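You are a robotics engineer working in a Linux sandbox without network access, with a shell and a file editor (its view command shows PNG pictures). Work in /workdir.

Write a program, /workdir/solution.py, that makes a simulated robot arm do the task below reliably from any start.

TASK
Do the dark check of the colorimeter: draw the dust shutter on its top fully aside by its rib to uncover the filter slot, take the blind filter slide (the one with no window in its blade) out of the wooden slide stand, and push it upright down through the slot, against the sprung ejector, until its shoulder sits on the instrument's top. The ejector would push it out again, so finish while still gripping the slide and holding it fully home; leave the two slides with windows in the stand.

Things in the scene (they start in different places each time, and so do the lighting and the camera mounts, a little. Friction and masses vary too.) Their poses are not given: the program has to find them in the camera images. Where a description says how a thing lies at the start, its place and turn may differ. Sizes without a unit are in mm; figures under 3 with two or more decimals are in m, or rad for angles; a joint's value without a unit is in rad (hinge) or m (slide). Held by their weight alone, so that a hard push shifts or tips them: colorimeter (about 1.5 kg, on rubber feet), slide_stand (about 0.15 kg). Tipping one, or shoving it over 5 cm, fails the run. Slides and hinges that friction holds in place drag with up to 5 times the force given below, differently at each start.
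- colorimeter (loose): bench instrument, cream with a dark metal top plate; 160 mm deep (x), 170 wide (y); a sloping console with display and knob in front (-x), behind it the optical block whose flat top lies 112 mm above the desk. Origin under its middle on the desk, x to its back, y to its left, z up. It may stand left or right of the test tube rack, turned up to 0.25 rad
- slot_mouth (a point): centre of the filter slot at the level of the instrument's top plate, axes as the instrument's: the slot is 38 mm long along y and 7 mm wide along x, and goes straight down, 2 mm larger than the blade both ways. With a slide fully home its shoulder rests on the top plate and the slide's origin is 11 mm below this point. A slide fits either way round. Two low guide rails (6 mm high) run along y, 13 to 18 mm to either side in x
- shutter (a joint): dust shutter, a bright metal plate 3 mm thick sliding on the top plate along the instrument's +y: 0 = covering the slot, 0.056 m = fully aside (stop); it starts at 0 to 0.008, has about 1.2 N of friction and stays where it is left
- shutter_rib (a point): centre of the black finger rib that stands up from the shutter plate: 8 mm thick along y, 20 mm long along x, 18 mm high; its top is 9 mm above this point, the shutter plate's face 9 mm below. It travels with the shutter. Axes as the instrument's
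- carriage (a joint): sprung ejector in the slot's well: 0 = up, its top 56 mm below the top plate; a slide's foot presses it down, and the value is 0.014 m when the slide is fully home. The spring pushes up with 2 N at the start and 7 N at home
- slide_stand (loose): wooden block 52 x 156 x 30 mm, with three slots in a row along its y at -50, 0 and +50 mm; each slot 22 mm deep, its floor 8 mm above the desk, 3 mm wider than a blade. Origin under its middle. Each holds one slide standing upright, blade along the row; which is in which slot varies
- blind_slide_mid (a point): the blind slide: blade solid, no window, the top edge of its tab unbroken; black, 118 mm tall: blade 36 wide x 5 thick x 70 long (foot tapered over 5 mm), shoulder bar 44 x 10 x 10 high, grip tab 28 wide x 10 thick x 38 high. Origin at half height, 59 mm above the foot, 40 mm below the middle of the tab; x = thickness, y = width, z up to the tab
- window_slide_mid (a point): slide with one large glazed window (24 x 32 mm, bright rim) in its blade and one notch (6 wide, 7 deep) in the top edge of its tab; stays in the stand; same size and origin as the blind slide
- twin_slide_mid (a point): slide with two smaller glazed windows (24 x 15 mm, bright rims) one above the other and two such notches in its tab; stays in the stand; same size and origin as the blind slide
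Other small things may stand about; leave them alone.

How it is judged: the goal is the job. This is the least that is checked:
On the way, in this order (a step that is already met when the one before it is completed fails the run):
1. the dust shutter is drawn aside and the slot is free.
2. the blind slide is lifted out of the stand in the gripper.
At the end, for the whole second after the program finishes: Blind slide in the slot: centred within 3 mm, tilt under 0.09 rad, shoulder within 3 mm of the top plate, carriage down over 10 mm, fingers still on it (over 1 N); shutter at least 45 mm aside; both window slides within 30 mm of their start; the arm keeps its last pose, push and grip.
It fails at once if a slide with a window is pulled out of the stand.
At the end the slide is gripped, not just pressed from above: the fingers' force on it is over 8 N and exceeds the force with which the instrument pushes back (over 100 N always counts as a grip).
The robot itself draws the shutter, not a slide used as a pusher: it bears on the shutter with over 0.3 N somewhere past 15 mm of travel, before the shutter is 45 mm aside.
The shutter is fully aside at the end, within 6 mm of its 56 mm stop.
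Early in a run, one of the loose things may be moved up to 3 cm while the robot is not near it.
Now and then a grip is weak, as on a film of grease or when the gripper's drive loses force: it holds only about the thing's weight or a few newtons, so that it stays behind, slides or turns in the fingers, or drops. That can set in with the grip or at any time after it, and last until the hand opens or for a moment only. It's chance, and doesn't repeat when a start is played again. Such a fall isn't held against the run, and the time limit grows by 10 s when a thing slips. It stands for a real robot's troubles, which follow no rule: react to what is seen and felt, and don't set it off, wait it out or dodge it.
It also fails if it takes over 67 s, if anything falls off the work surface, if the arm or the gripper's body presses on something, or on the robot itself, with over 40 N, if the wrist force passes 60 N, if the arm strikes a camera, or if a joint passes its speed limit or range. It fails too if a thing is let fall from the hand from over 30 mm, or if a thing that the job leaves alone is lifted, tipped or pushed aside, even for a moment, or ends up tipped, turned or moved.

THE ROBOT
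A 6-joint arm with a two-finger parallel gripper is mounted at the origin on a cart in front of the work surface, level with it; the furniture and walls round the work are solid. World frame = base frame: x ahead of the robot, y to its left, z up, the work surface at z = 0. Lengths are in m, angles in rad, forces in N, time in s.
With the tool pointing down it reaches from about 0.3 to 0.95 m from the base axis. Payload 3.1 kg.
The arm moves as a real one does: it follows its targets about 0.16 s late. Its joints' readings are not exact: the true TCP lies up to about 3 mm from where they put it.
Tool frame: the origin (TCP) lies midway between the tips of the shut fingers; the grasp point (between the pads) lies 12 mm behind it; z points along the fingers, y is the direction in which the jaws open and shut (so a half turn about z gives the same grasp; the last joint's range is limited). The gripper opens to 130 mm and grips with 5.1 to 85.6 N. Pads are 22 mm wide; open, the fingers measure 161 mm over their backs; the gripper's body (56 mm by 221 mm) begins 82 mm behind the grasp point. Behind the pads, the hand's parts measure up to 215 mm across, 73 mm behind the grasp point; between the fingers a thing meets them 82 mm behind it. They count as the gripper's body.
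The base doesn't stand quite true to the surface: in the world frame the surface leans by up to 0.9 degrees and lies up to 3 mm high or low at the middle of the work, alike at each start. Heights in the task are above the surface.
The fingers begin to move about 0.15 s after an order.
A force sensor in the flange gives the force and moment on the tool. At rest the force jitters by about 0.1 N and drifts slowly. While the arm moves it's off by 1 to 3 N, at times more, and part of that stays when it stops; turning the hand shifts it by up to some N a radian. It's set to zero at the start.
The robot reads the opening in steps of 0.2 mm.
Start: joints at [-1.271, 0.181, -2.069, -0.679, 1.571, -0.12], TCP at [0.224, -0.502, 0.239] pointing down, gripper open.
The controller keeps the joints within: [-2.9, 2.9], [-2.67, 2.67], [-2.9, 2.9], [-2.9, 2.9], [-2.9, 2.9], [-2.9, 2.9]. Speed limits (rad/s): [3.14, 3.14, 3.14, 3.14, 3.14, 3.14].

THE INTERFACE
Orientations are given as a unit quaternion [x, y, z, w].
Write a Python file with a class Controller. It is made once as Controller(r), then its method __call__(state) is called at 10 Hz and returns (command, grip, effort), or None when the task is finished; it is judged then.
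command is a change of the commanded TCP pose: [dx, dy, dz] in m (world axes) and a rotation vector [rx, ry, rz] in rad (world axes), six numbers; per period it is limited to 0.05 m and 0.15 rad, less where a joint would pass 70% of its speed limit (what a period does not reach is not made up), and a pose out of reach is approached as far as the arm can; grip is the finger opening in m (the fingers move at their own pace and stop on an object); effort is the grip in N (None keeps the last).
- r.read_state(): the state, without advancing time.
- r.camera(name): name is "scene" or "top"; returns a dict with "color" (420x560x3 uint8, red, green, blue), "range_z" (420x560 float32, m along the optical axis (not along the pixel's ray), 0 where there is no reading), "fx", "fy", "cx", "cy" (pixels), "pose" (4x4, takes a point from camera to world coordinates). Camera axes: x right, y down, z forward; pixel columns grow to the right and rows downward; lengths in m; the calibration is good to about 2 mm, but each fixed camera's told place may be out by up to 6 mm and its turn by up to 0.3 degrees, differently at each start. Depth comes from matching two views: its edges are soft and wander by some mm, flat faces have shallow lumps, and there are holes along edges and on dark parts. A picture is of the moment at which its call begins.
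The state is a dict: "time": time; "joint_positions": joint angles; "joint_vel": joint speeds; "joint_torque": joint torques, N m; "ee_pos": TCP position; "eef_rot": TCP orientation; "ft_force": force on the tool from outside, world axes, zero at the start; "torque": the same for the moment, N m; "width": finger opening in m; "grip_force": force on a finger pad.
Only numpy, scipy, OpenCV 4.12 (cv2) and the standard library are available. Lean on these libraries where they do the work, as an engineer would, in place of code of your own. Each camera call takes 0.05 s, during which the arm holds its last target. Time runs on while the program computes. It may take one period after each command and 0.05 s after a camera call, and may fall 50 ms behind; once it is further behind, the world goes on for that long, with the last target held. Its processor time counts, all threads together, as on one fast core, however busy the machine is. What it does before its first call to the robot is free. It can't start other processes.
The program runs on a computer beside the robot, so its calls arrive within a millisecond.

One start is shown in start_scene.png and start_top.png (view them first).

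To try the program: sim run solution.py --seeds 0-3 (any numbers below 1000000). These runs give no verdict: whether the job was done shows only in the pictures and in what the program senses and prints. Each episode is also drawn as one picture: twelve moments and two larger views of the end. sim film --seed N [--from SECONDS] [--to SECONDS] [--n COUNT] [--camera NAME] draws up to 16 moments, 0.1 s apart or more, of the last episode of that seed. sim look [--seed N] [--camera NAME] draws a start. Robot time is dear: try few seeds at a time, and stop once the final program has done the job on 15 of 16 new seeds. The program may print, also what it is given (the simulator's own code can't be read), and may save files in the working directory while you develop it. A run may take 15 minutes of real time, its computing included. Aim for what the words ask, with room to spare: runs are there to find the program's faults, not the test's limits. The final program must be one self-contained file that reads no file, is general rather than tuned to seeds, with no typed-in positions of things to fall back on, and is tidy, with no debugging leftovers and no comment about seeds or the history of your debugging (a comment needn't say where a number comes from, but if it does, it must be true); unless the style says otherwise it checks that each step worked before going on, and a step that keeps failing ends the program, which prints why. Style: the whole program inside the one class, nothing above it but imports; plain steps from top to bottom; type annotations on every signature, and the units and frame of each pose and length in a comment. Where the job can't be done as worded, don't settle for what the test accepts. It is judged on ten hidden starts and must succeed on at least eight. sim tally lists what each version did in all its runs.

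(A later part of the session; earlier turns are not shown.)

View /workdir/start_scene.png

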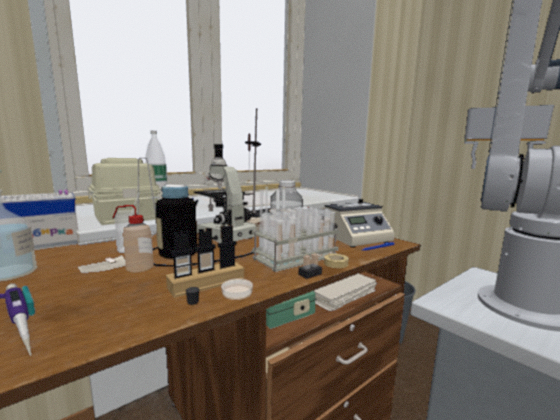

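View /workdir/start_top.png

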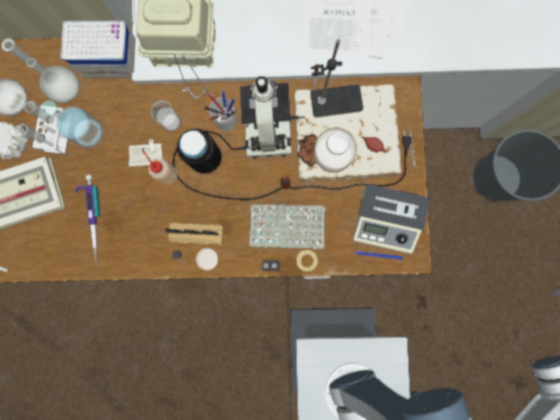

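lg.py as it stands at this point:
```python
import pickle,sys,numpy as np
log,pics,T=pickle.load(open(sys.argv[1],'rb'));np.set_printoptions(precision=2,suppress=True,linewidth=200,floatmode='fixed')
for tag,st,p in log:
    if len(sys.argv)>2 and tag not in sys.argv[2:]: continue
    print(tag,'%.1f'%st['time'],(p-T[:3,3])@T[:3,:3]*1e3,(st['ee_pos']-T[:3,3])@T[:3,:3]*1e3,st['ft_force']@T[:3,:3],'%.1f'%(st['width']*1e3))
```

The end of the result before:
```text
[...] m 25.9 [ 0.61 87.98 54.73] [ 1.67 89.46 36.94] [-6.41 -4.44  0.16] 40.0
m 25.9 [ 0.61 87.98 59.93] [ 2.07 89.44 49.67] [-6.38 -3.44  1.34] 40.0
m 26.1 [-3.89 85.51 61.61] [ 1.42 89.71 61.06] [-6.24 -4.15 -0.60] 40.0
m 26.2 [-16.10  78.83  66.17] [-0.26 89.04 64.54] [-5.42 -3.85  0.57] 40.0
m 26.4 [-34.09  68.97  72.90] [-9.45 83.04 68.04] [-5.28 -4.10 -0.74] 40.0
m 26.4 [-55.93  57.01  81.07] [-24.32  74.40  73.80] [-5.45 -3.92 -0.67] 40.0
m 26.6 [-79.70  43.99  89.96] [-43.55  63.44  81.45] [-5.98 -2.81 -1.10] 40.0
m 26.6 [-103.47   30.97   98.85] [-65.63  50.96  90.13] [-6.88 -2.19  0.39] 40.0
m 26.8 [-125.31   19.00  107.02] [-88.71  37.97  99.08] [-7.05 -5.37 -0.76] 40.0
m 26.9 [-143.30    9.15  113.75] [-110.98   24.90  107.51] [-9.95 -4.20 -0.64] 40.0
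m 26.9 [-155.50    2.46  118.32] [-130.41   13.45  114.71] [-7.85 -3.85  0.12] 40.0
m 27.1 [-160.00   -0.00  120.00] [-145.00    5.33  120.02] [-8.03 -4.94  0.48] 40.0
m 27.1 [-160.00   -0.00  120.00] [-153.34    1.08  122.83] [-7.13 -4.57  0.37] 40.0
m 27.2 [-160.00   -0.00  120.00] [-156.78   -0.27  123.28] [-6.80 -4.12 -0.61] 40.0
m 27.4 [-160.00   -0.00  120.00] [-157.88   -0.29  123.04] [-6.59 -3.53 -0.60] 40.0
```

```bash
cd /workdir; python3 lg.py d/e_1.pkl x x2 y1 y2 | awk 'NR>15' | cut -c1-100; cat > v5.py <<'E'
import pickle,numpy as np,cv2
rows=[]
for i in(0,1):
    log,pics,T=pickle.load(open(f'd/e_{i}.pkl','rb'))
    rows.append(np.hstack([pics[0][2]['top']['color'],pics[1][2]['top']['color'],pics[2][2]['top']['color'],pics[1][2]['scene']['color']]))
cv2.imwrite('a.png',np.vstack(rows)[...,::-1])
E
python3 v5.py
```

View /workdir/a.png

View /workdir/pics/film_8_1.png

```text
x 11.6 [-26.40  -2.37   9.86] [-26.13  -2.84  12.59] [3.49 6.64 0.36] 0.4
x 11.7 [-25.60  -2.37   9.86] [-25.33  -2.84  12.59] [ 3.33  6.54 -0.01] 0.4
x 11.8 [-24.80  -2.37   9.86] [-24.53  -2.83  12.59] [3.48 6.77 0.04] 0.4
x 11.8 [-24.00  -2.37   9.86] [-23.73  -2.83  12.59] [3.00 6.58 0.35] 0.4
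x 11.9 [-23.20  -2.37   9.86] [-22.93  -2.83  12.59] [3.25 6.45 0.19] 0.4
x 12.1 [-22.40  -2.37   9.86] [-22.13  -2.83  12.59] [3.41 6.47 0.01] 0.4
x 12.2 [-21.60  -2.37   9.86] [-21.33  -2.83  12.59] [ 3.28  6.77 -0.22] 0.4
x 12.2 [-20.80  -2.37   9.86] [-20.53  -2.83  12.59] [3.41 7.02 0.12] 0.4
x 12.3 [-20.00  -2.37   9.86] [-19.73  -2.83  12.59] [3.50 6.47 0.08] 0.4
x 12.4 [-19.20  -2.37   9.86] [-18.93  -2.83  12.59] [3.28 6.67 0.54] 0.4
x 12.6 [-18.40  -2.37   9.86] [-18.13  -2.83  12.59] [3.39 6.88 0.70] 0.4
x 12.7 [-17.60  -2.37   9.86] [-17.33  -2.83  12.59] [3.31 7.14 0.77] 0.4
x 12.8 [-16.80  -2.37   9.86] [-16.53  -2.83  12.59] [2.74 6.77 0.60] 0.4
x 12.8 [-16.00  -2.37   9.86] [-15.92  -2.80  12.52] [0.63 6.47 2.58] 0.4
x 12.9 [-16.00  -2.37   9.86] [-15.70  -2.77  12.46] [-3.90  5.38  5.96] 0.4
x 13.1 [-16.00  -2.37   9.86] [-15.45  -2.77  12.54] [-4.04  4.99  5.73] 0.4
x 13.2 [-16.00  -2.37   9.86] [-15.36  -2.77  12.56] [-4.04  4.89  5.58] 0.4
x 13.2 [-16.00  -2.37   9.86] [-15.34  -2.78  12.56] [-3.87  4.90  5.64] 0.4
x 13.3 [-19.00  -2.37   9.86] [-15.33  -2.77  12.57] [-3.73  5.04  5.68] 0.4
x 13.4 [-22.00  -2.37   9.86] [-15.82  -2.84  12.37] [-2.61  5.96  5.52] 0.4
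x2 14.7 [36.08 -2.37  9.86] [38.21 -2.33 16.70] [3.59 6.44 0.06] 0.4
x2 14.8 [36.08 -2.37  9.86] [37.34 -0.79 13.95] [ 3.24  8.60 -0.28] 0.4
x2 14.8 [36.08 -2.37  9.86] [37.66 -2.02 13.32] [3.47 6.99 0.55] 0.4
x2 14.9 [36.08 -2.37  9.86] [37.65 -2.35 13.06] [3.33 6.93 0.13] 0.4
x2 15.1 [35.28 -2.37  9.86] [37.57 -2.57 12.88] [3.38 7.23 0.30] 0.4
x2 15.2 [34.48 -2.37  9.86] [37.02 -2.77 12.32] [3.26 6.45 0.12] 0.4
x2 15.2 [33.68 -2.37  9.86] [36.20 -2.95 11.53] [ 3.54  7.02 -0.23] 0.4
x2 15.3 [32.88 -2.37  9.86] [35.33 -3.17 10.75] [ 3.91  6.63 -0.05] 0.4
x2 15.4 [32.08 -2.37  9.86] [34.64 -3.34 10.99] [3.51 6.60 0.17] 0.4
x2 15.6 [31.28 -2.37  9.86] [34.06 -3.48 11.62] [ 3.51  6.81 -0.00] 0.4
x2 15.7 [30.48 -2.37  9.86] [33.39 -3.66 12.06] [ 3.43  6.81 -0.29] 0.4
x2 15.8 [29.68 -2.37  9.86] [32.66 -3.75 12.33] [ 3.42  7.23 -0.54] 0.4
x2 15.8 [28.88 -2.37  9.86] [31.79 -3.54 12.48] [3.46 6.98 0.15] 0.4
x2 15.9 [28.08 -2.37  9.86] [30.90 -3.28 12.55] [3.41 6.72 0.01] 0.4
x2 16.1 [27.28 -2.37  9.86] [30.02 -3.08 12.58] [ 3.26  6.76 -0.14] 0.4
x2 16.1 [26.48 -2.37  9.86] [29.16 -2.92 12.60] [3.58 6.80 0.09] 0.4
x2 16.2 [25.68 -2.37  9.86] [28.34 -2.85 12.60] [ 3.40  6.90 -0.13] 0.4
x2 16.4 [24.88 -2.37  9.86] [27.52 -2.81 12.60] [3.29 6.73 0.06] 0.4
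x2 16.4 [24.08 -2.37  9.86] [26.72 -2.80 12.60] [3.68 6.81 0.04] 0.4
x2 16.6 [23.28 -2.37  9.86] [25.94 -2.81 12.62] [ 3.92  7.12 -0.44] 0.4
x2 16.6 [22.48 -2.37  9.86] [25.68 -2.83 12.78] [ 8.47  8.35 -2.95] 0.4
x2 16.8 [22.48 -2.37  9.86] [25.03 -3.12 12.75] [ 7.79  8.50 -2.16] 0.4
x2 16.9 [22.48 -2.37  9.86] [24.65 -3.31 12.75] [ 8.14  8.28 -2.61] 0.4
x2 16.9 [22.48 -2.37  9.86] [24.49 -3.39 12.74] [ 7.95  8.14 -2.32] 0.4
x2 17.1 [22.48 -2.37  9.86] [24.43 -3.43 12.74] [ 8.22  8.23 -2.33] 0.4
x2 17.1 [25.48 -2.37  9.86] [24.41 -3.44 12.74] [ 8.36  8.25 -2.47] 0.4
x2 17.2 [28.48 -2.37  9.86] [24.74 -3.42 12.90] [ 3.00  6.03 -0.58] 0.4
y1 18.9 [ 4.88 -2.37  9.86] [ 6.14 -2.86 16.17] [4.14 7.36 0.09] 40.0
y1 18.9 [ 4.88 -2.37  9.86] [ 6.22 -2.86 13.69] [ 3.79  6.62 -0.19] 40.0
y1 19.1 [ 4.88 -2.37  9.86] [ 6.41 -2.80 13.14] [3.63 6.82 0.14] 40.0
y1 19.1 [ 4.88 -2.37  9.86] [ 6.43 -2.79 12.93] [3.43 6.30 0.02] 40.0
y1 19.2 [ 4.88 -0.37  9.86] [ 6.39 -2.76 12.77] [3.71 6.10 0.86] 40.0
y1 19.4 [4.88 1.63 9.86] [ 6.10 -2.48 12.23] [3.63 6.64 0.02] 40.0
y1 19.4 [4.88 3.63 9.86] [ 5.45 -0.94 11.54] [3.28 5.91 0.03] 40.0
y1 19.6 [4.88 5.63 9.86] [ 5.92  1.52 12.04] [ 3.53  6.57 -0.13] 40.0
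y1 19.6 [4.88 7.63 9.86] [ 6.12  3.78 12.29] [3.06 6.64 0.16] 40.0
y1 19.8 [4.88 9.63 9.86] [ 6.22  5.95 12.42] [3.03 6.10 0.08] 40.0
y1 19.9 [ 4.88 11.63  9.86] [ 6.85  6.26 12.39] [ 3.38  6.50 -0.36] 40.0
y1 19.9 [ 4.88 13.63  9.86] [ 7.24  7.33 12.43] [2.70 2.08 1.17] 40.0
y1 20.1 [ 4.88 15.63  9.86] [ 7.17  9.72 12.45] [3.20 2.53 0.08] 40.0
y1 20.1 [ 4.88 17.63  9.86] [ 7.06 12.31 12.46] [ 4.35  2.63 -0.48] 40.0
y1 20.2 [ 4.88 19.63  9.86] [ 7.01 14.78 12.49] [ 6.49  2.55 -1.69] 40.0
y1 20.4 [ 4.88 21.63  9.86] [ 6.98 17.11 12.51] [ 7.18  2.27 -2.39] 40.0
y1 20.4 [ 4.88 23.63  9.86] [ 6.97 19.19 12.51] [ 7.79  2.51 -3.04] 40.0
y1 20.6 [ 4.88 25.63  9.86] [ 6.98 21.20 12.50] [ 7.21  2.11 -2.10] 40.0
y1 20.6 [ 4.88 27.63  9.86] [ 6.99 23.19 12.50] [ 7.12  2.10 -2.39] 40.0
y1 20.8 [ 4.88 29.63  9.86] [ 7.00 25.18 12.49] [ 7.06  2.13 -2.41] 40.0
y1 20.9 [ 4.88 31.63  9.86] [ 7.01 27.17 12.48] [ 7.00  2.00 -2.42] 40.0
y1 20.9 [ 4.88 33.63  9.86] [ 7.02 29.16 12.48] [ 7.14  1.93 -2.71] 40.0
y1 21.1 [ 4.88 35.63  9.86] [ 7.00 31.16 12.47] [ 7.13  2.28 -2.07] 40.0
y1 21.1 [ 4.88 37.63  9.86] [ 7.00 33.16 12.48] [ 7.36  2.24 -2.98] 40.0
y1 21.2 [ 4.88 39.63  9.86] [ 7.01 35.15 12.47] [ 7.37  2.07 -2.73] 40.0
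y1 21.4 [ 4.88 41.63  9.86] [ 7.02 37.13 12.46] [ 7.11  2.59 -2.35] 40.0
y1 21.4 [ 4.88 43.63  9.86] [ 7.03 39.12 12.46] [ 7.39  2.13 -2.00] 40.0
y1 21.6 [ 4.88 45.63  9.86] [ 7.04 41.11 12.45] [ 7.36  2.90 -2.02] 40.0
y1 21.6 [ 4.88 47.63  9.86] [ 7.02 43.12 12.45] [ 7.42  2.62 -1.98] 40.0
y2 21.8 [ 4.88 47.63  9.86] [ 7.02 45.00 12.46] [ 7.40  2.41 -2.14] 40.0
y2 21.9 [ 4.88 47.63  9.86] [ 7.02 45.85 12.45] [ 7.70  2.48 -1.98] 40.0
y2 21.9 [ 4.88 47.63  9.86] [ 7.02 46.08 12.45] [ 7.62  2.54 -2.29] 40.0
y2 22.1 [ 4.88 47.63  9.86] [ 7.03 46.12 12.45] [ 7.56  2.28 -2.25] 40.0
y2 22.1 [ 4.88 48.43  9.86] [ 7.03 46.18 12.45] [ 7.32  2.47 -2.07] 40.0
y2 22.2 [ 4.88 49.23  9.86] [ 7.04 46.63 12.44] [ 7.77  2.42 -2.11] 40.0
y2 22.4 [ 4.88 50.03  9.86] [ 7.04 47.34 12.44] [ 7.27  2.18 -1.77] 40.0
y2 22.4 [ 4.88 50.83  9.86] [ 7.04 48.11 12.44] [ 7.53  2.30 -2.23] 40.0
y2 22.6 [ 4.88 51.63  9.86] [ 7.04 48.90 12.44] [ 7.42  2.41 -2.16] 40.0
y2 22.6 [ 4.88 52.43  9.86] [ 7.05 49.70 12.43] [ 7.05  2.27 -1.98] 40.0
y2 22.8 [ 4.88 53.23  9.86] [ 7.05 50.49 12.43] [ 7.66  2.34 -2.18] 40.0
y2 22.9 [ 4.88 54.03  9.86] [ 7.05 51.29 12.43] [ 7.86  2.34 -2.26] 40.0
y2 22.9 [ 4.88 54.83  9.86] [ 7.03 52.10 12.44] [ 7.62  2.80 -1.37] 40.0
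y2 23.1 [ 4.88 55.63  9.86] [ 7.03 52.91 12.43] [ 7.33  2.89 -2.24] 40.0
y2 23.1 [ 4.88 56.43  9.86] [ 7.03 53.70 12.43] [ 7.04  2.55 -1.86] 40.0
y2 23.2 [ 4.88 57.23  9.86] [ 7.03 54.50 12.43] [ 7.31  2.39 -1.90] 40.0
y2 23.4 [ 4.88 58.03  9.86] [ 7.04 55.29 12.43] [ 6.99  2.41 -1.80] 40.0
y2 23.4 [ 4.88 58.83  9.86] [ 7.04 56.09 12.42] [ 7.45  2.77 -1.92] 40.0
y2 23.6 [ 4.88 59.63  9.86] [ 7.04 56.88 12.42] [ 7.56  2.58 -1.86] 40.0
y2 23.6 [ 4.88 60.43  9.86] [ 7.05 57.68 12.42] [ 6.96  2.57 -2.10] 40.0
y2 23.8 [ 4.88 61.23  9.86] [ 7.05 58.48 12.42] [ 7.46  2.44 -2.15] 40.0
y2 23.9 [ 4.88 62.03  9.86] [ 6.96 59.14 12.37] [ 6.22  0.78 -0.85] 40.0
y2 23.9 [ 4.88 62.83  9.86] [ 6.85 59.68 12.33] [5.06 0.58 0.11] 40.2
y2 24.1 [ 4.88 63.63  9.86] [ 6.78 60.33 12.31] [ 4.07 -0.07  0.45] 40.2
y2 24.1 [ 4.88 64.43  9.86] [ 6.74 61.08 12.30] [ 3.74 -0.31  0.72] 40.2
y2 24.2 [ 4.88 65.23  9.86] [ 6.72 61.86 12.30] [ 3.84 -0.46  1.21] 40.2
y2 24.4 [ 4.88 66.03  9.86] [ 6.71 62.65 12.29] [ 3.40 -0.90  1.25] 40.2
y2 24.4 [ 4.88 66.83  9.86] [ 6.71 63.44 12.29] [ 3.45 -0.42  1.16] 40.2
y2 24.6 [ 4.88 67.63  9.86] [ 6.70 64.23 12.29] [ 3.73 -0.45  0.56] 40.2
y2 24.6 [ 4.88 68.43  9.86] [ 6.70 65.03 12.28] [3.64 0.03 0.59] 40.2
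y2 24.8 [ 4.88 69.23  9.86] [ 6.70 65.82 12.28] [ 3.98 -0.18  0.37] 40.2
y2 24.9 [ 4.88 70.03  9.86] [ 6.70 66.62 12.28] [ 3.81 -0.73  1.19] 40.2
y2 24.9 [ 4.88 70.83  9.86] [ 6.70 67.42 12.27] [ 3.67 -0.41  0.75] 40.2
y2 25.1 [ 4.88 71.63  9.86] [ 6.70 68.22 12.27] [ 3.47 -0.56  0.92] 40.2
y2 25.1 [ 4.88 72.43  9.86] [ 6.69 69.01 12.27] [ 3.86 -0.53  1.10] 40.2
y2 25.2 [ 4.88 73.23  9.86] [ 6.70 69.81 12.26] [ 3.73 -0.46  1.18] 40.2
y2 25.4 [ 4.88 74.03  9.86] [ 6.69 70.61 12.26] [ 3.48 -0.64  0.93] 40.2
y2 25.4 [ 4.88 74.83  9.86] [ 6.69 71.41 12.26] [ 3.55 -0.74  0.96] 40.2
y2 25.6 [ 4.88 75.63  9.86] [ 6.70 72.20 12.25] [ 3.65 -0.77  0.33] 40.2
y2 25.6 [ 4.88 76.43  9.86] [ 6.70 73.00 12.25] [ 3.59 -0.48  0.80] 40.2
y2 25.8 [ 4.88 77.23  9.86] [ 6.70 73.80 12.25] [ 3.81 -0.42  0.70] 40.2
y2 25.9 [ 4.88 78.03  9.86] [ 6.70 74.60 12.25] [ 4.20 -0.33  1.01] 40.2
y2 25.9 [ 4.88 78.83  9.86] [ 6.70 75.39 12.24] [ 3.85 -0.23  1.34] 40.2
y2 26.1 [ 4.88 79.63  9.86] [ 6.70 76.19 12.24] [ 4.15 -0.85  1.16] 40.2
y2 26.1 [ 4.88 80.43  9.86] [ 6.70 76.99 12.24] [ 3.51 -0.75  0.56] 40.2
y2 26.2 [ 4.88 81.23  9.86] [ 6.70 77.79 12.24] [ 3.91 -0.78  0.56] 40.2
y2 26.4 [ 4.88 82.03  9.86] [ 6.70 78.58 12.23] [ 3.73 -0.95  0.74] 40.2
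y2 26.4 [ 4.88 82.83  9.86] [ 6.70 79.38 12.23] [ 3.27 -0.66  0.71] 40.2
y2 26.6 [ 4.88 83.63  9.86] [ 6.70 80.18 12.22] [ 3.24 -0.95  0.72] 40.2
y2 26.6 [ 4.88 84.43  9.86] [ 6.70 80.98 12.22] [ 3.43 -0.76  1.24] 40.2
y2 26.8 [ 4.88 85.23  9.86] [ 6.70 81.78 12.22] [ 3.23 -0.75  0.90] 40.2
y2 26.9 [ 4.88 86.03  9.86] [ 6.70 82.58 12.22] [ 3.20 -0.62  1.21] 40.2
y2 26.9 [ 4.88 86.83  9.86] [ 6.70 83.37 12.21] [ 3.57 -0.43  1.18] 40.2
y2 27.1 [ 4.88 87.63  9.86] [ 6.70 84.17 12.21] [ 3.40 -0.28  1.27] 40.2
y2 27.1 [ 4.88 88.43  9.86] [ 6.70 84.97 12.21] [ 3.43 -1.10  0.95] 40.2
y2 27.2 [ 4.88 89.23  9.86] [ 6.70 85.77 12.21] [ 3.38 -0.67  1.09] 40.2
y2 27.4 [ 4.88 90.03  9.86] [ 6.70 86.57 12.20] [ 3.33 -0.79  1.22] 40.2
y2 27.4 [ 4.88 90.83  9.86] [ 6.70 87.36 12.20] [ 3.68 -0.41  0.31] 40.2
y2 27.6 [ 4.88 91.63  9.86] [ 6.70 88.16 12.20] [ 3.51 -0.94  0.90] 40.2
y2 27.6 [ 4.88 92.43  9.86] [ 6.70 88.96 12.20] [ 3.45 -0.83  0.55] 40.2
y2 27.8 [ 4.88 92.43  9.86] [ 6.70 89.72 12.20] [ 3.42 -0.22  1.02] 40.2
y2 27.9 [ 4.88 92.43  9.86] [ 6.69 90.08 12.19] [ 3.50 -0.18  1.01] 40.2
y2 27.9 [ 4.88 92.43  9.86] [ 6.69 90.16 12.19] [ 3.42 -0.48  0.82] 40.2
y2 28.1 [ 4.88 92.43  9.86] [ 6.70 90.17 12.19] [ 3.78 -0.46  1.09] 40.2
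y2 28.1 [ 4.88 89.43  9.86] [ 6.70 90.17 12.19] [ 3.79 -0.35  1.16] 40.2
y2 28.2 [ 4.88 86.43  9.86] [ 6.74 90.10 12.19] [2.35 0.74 1.19] 40.2
```

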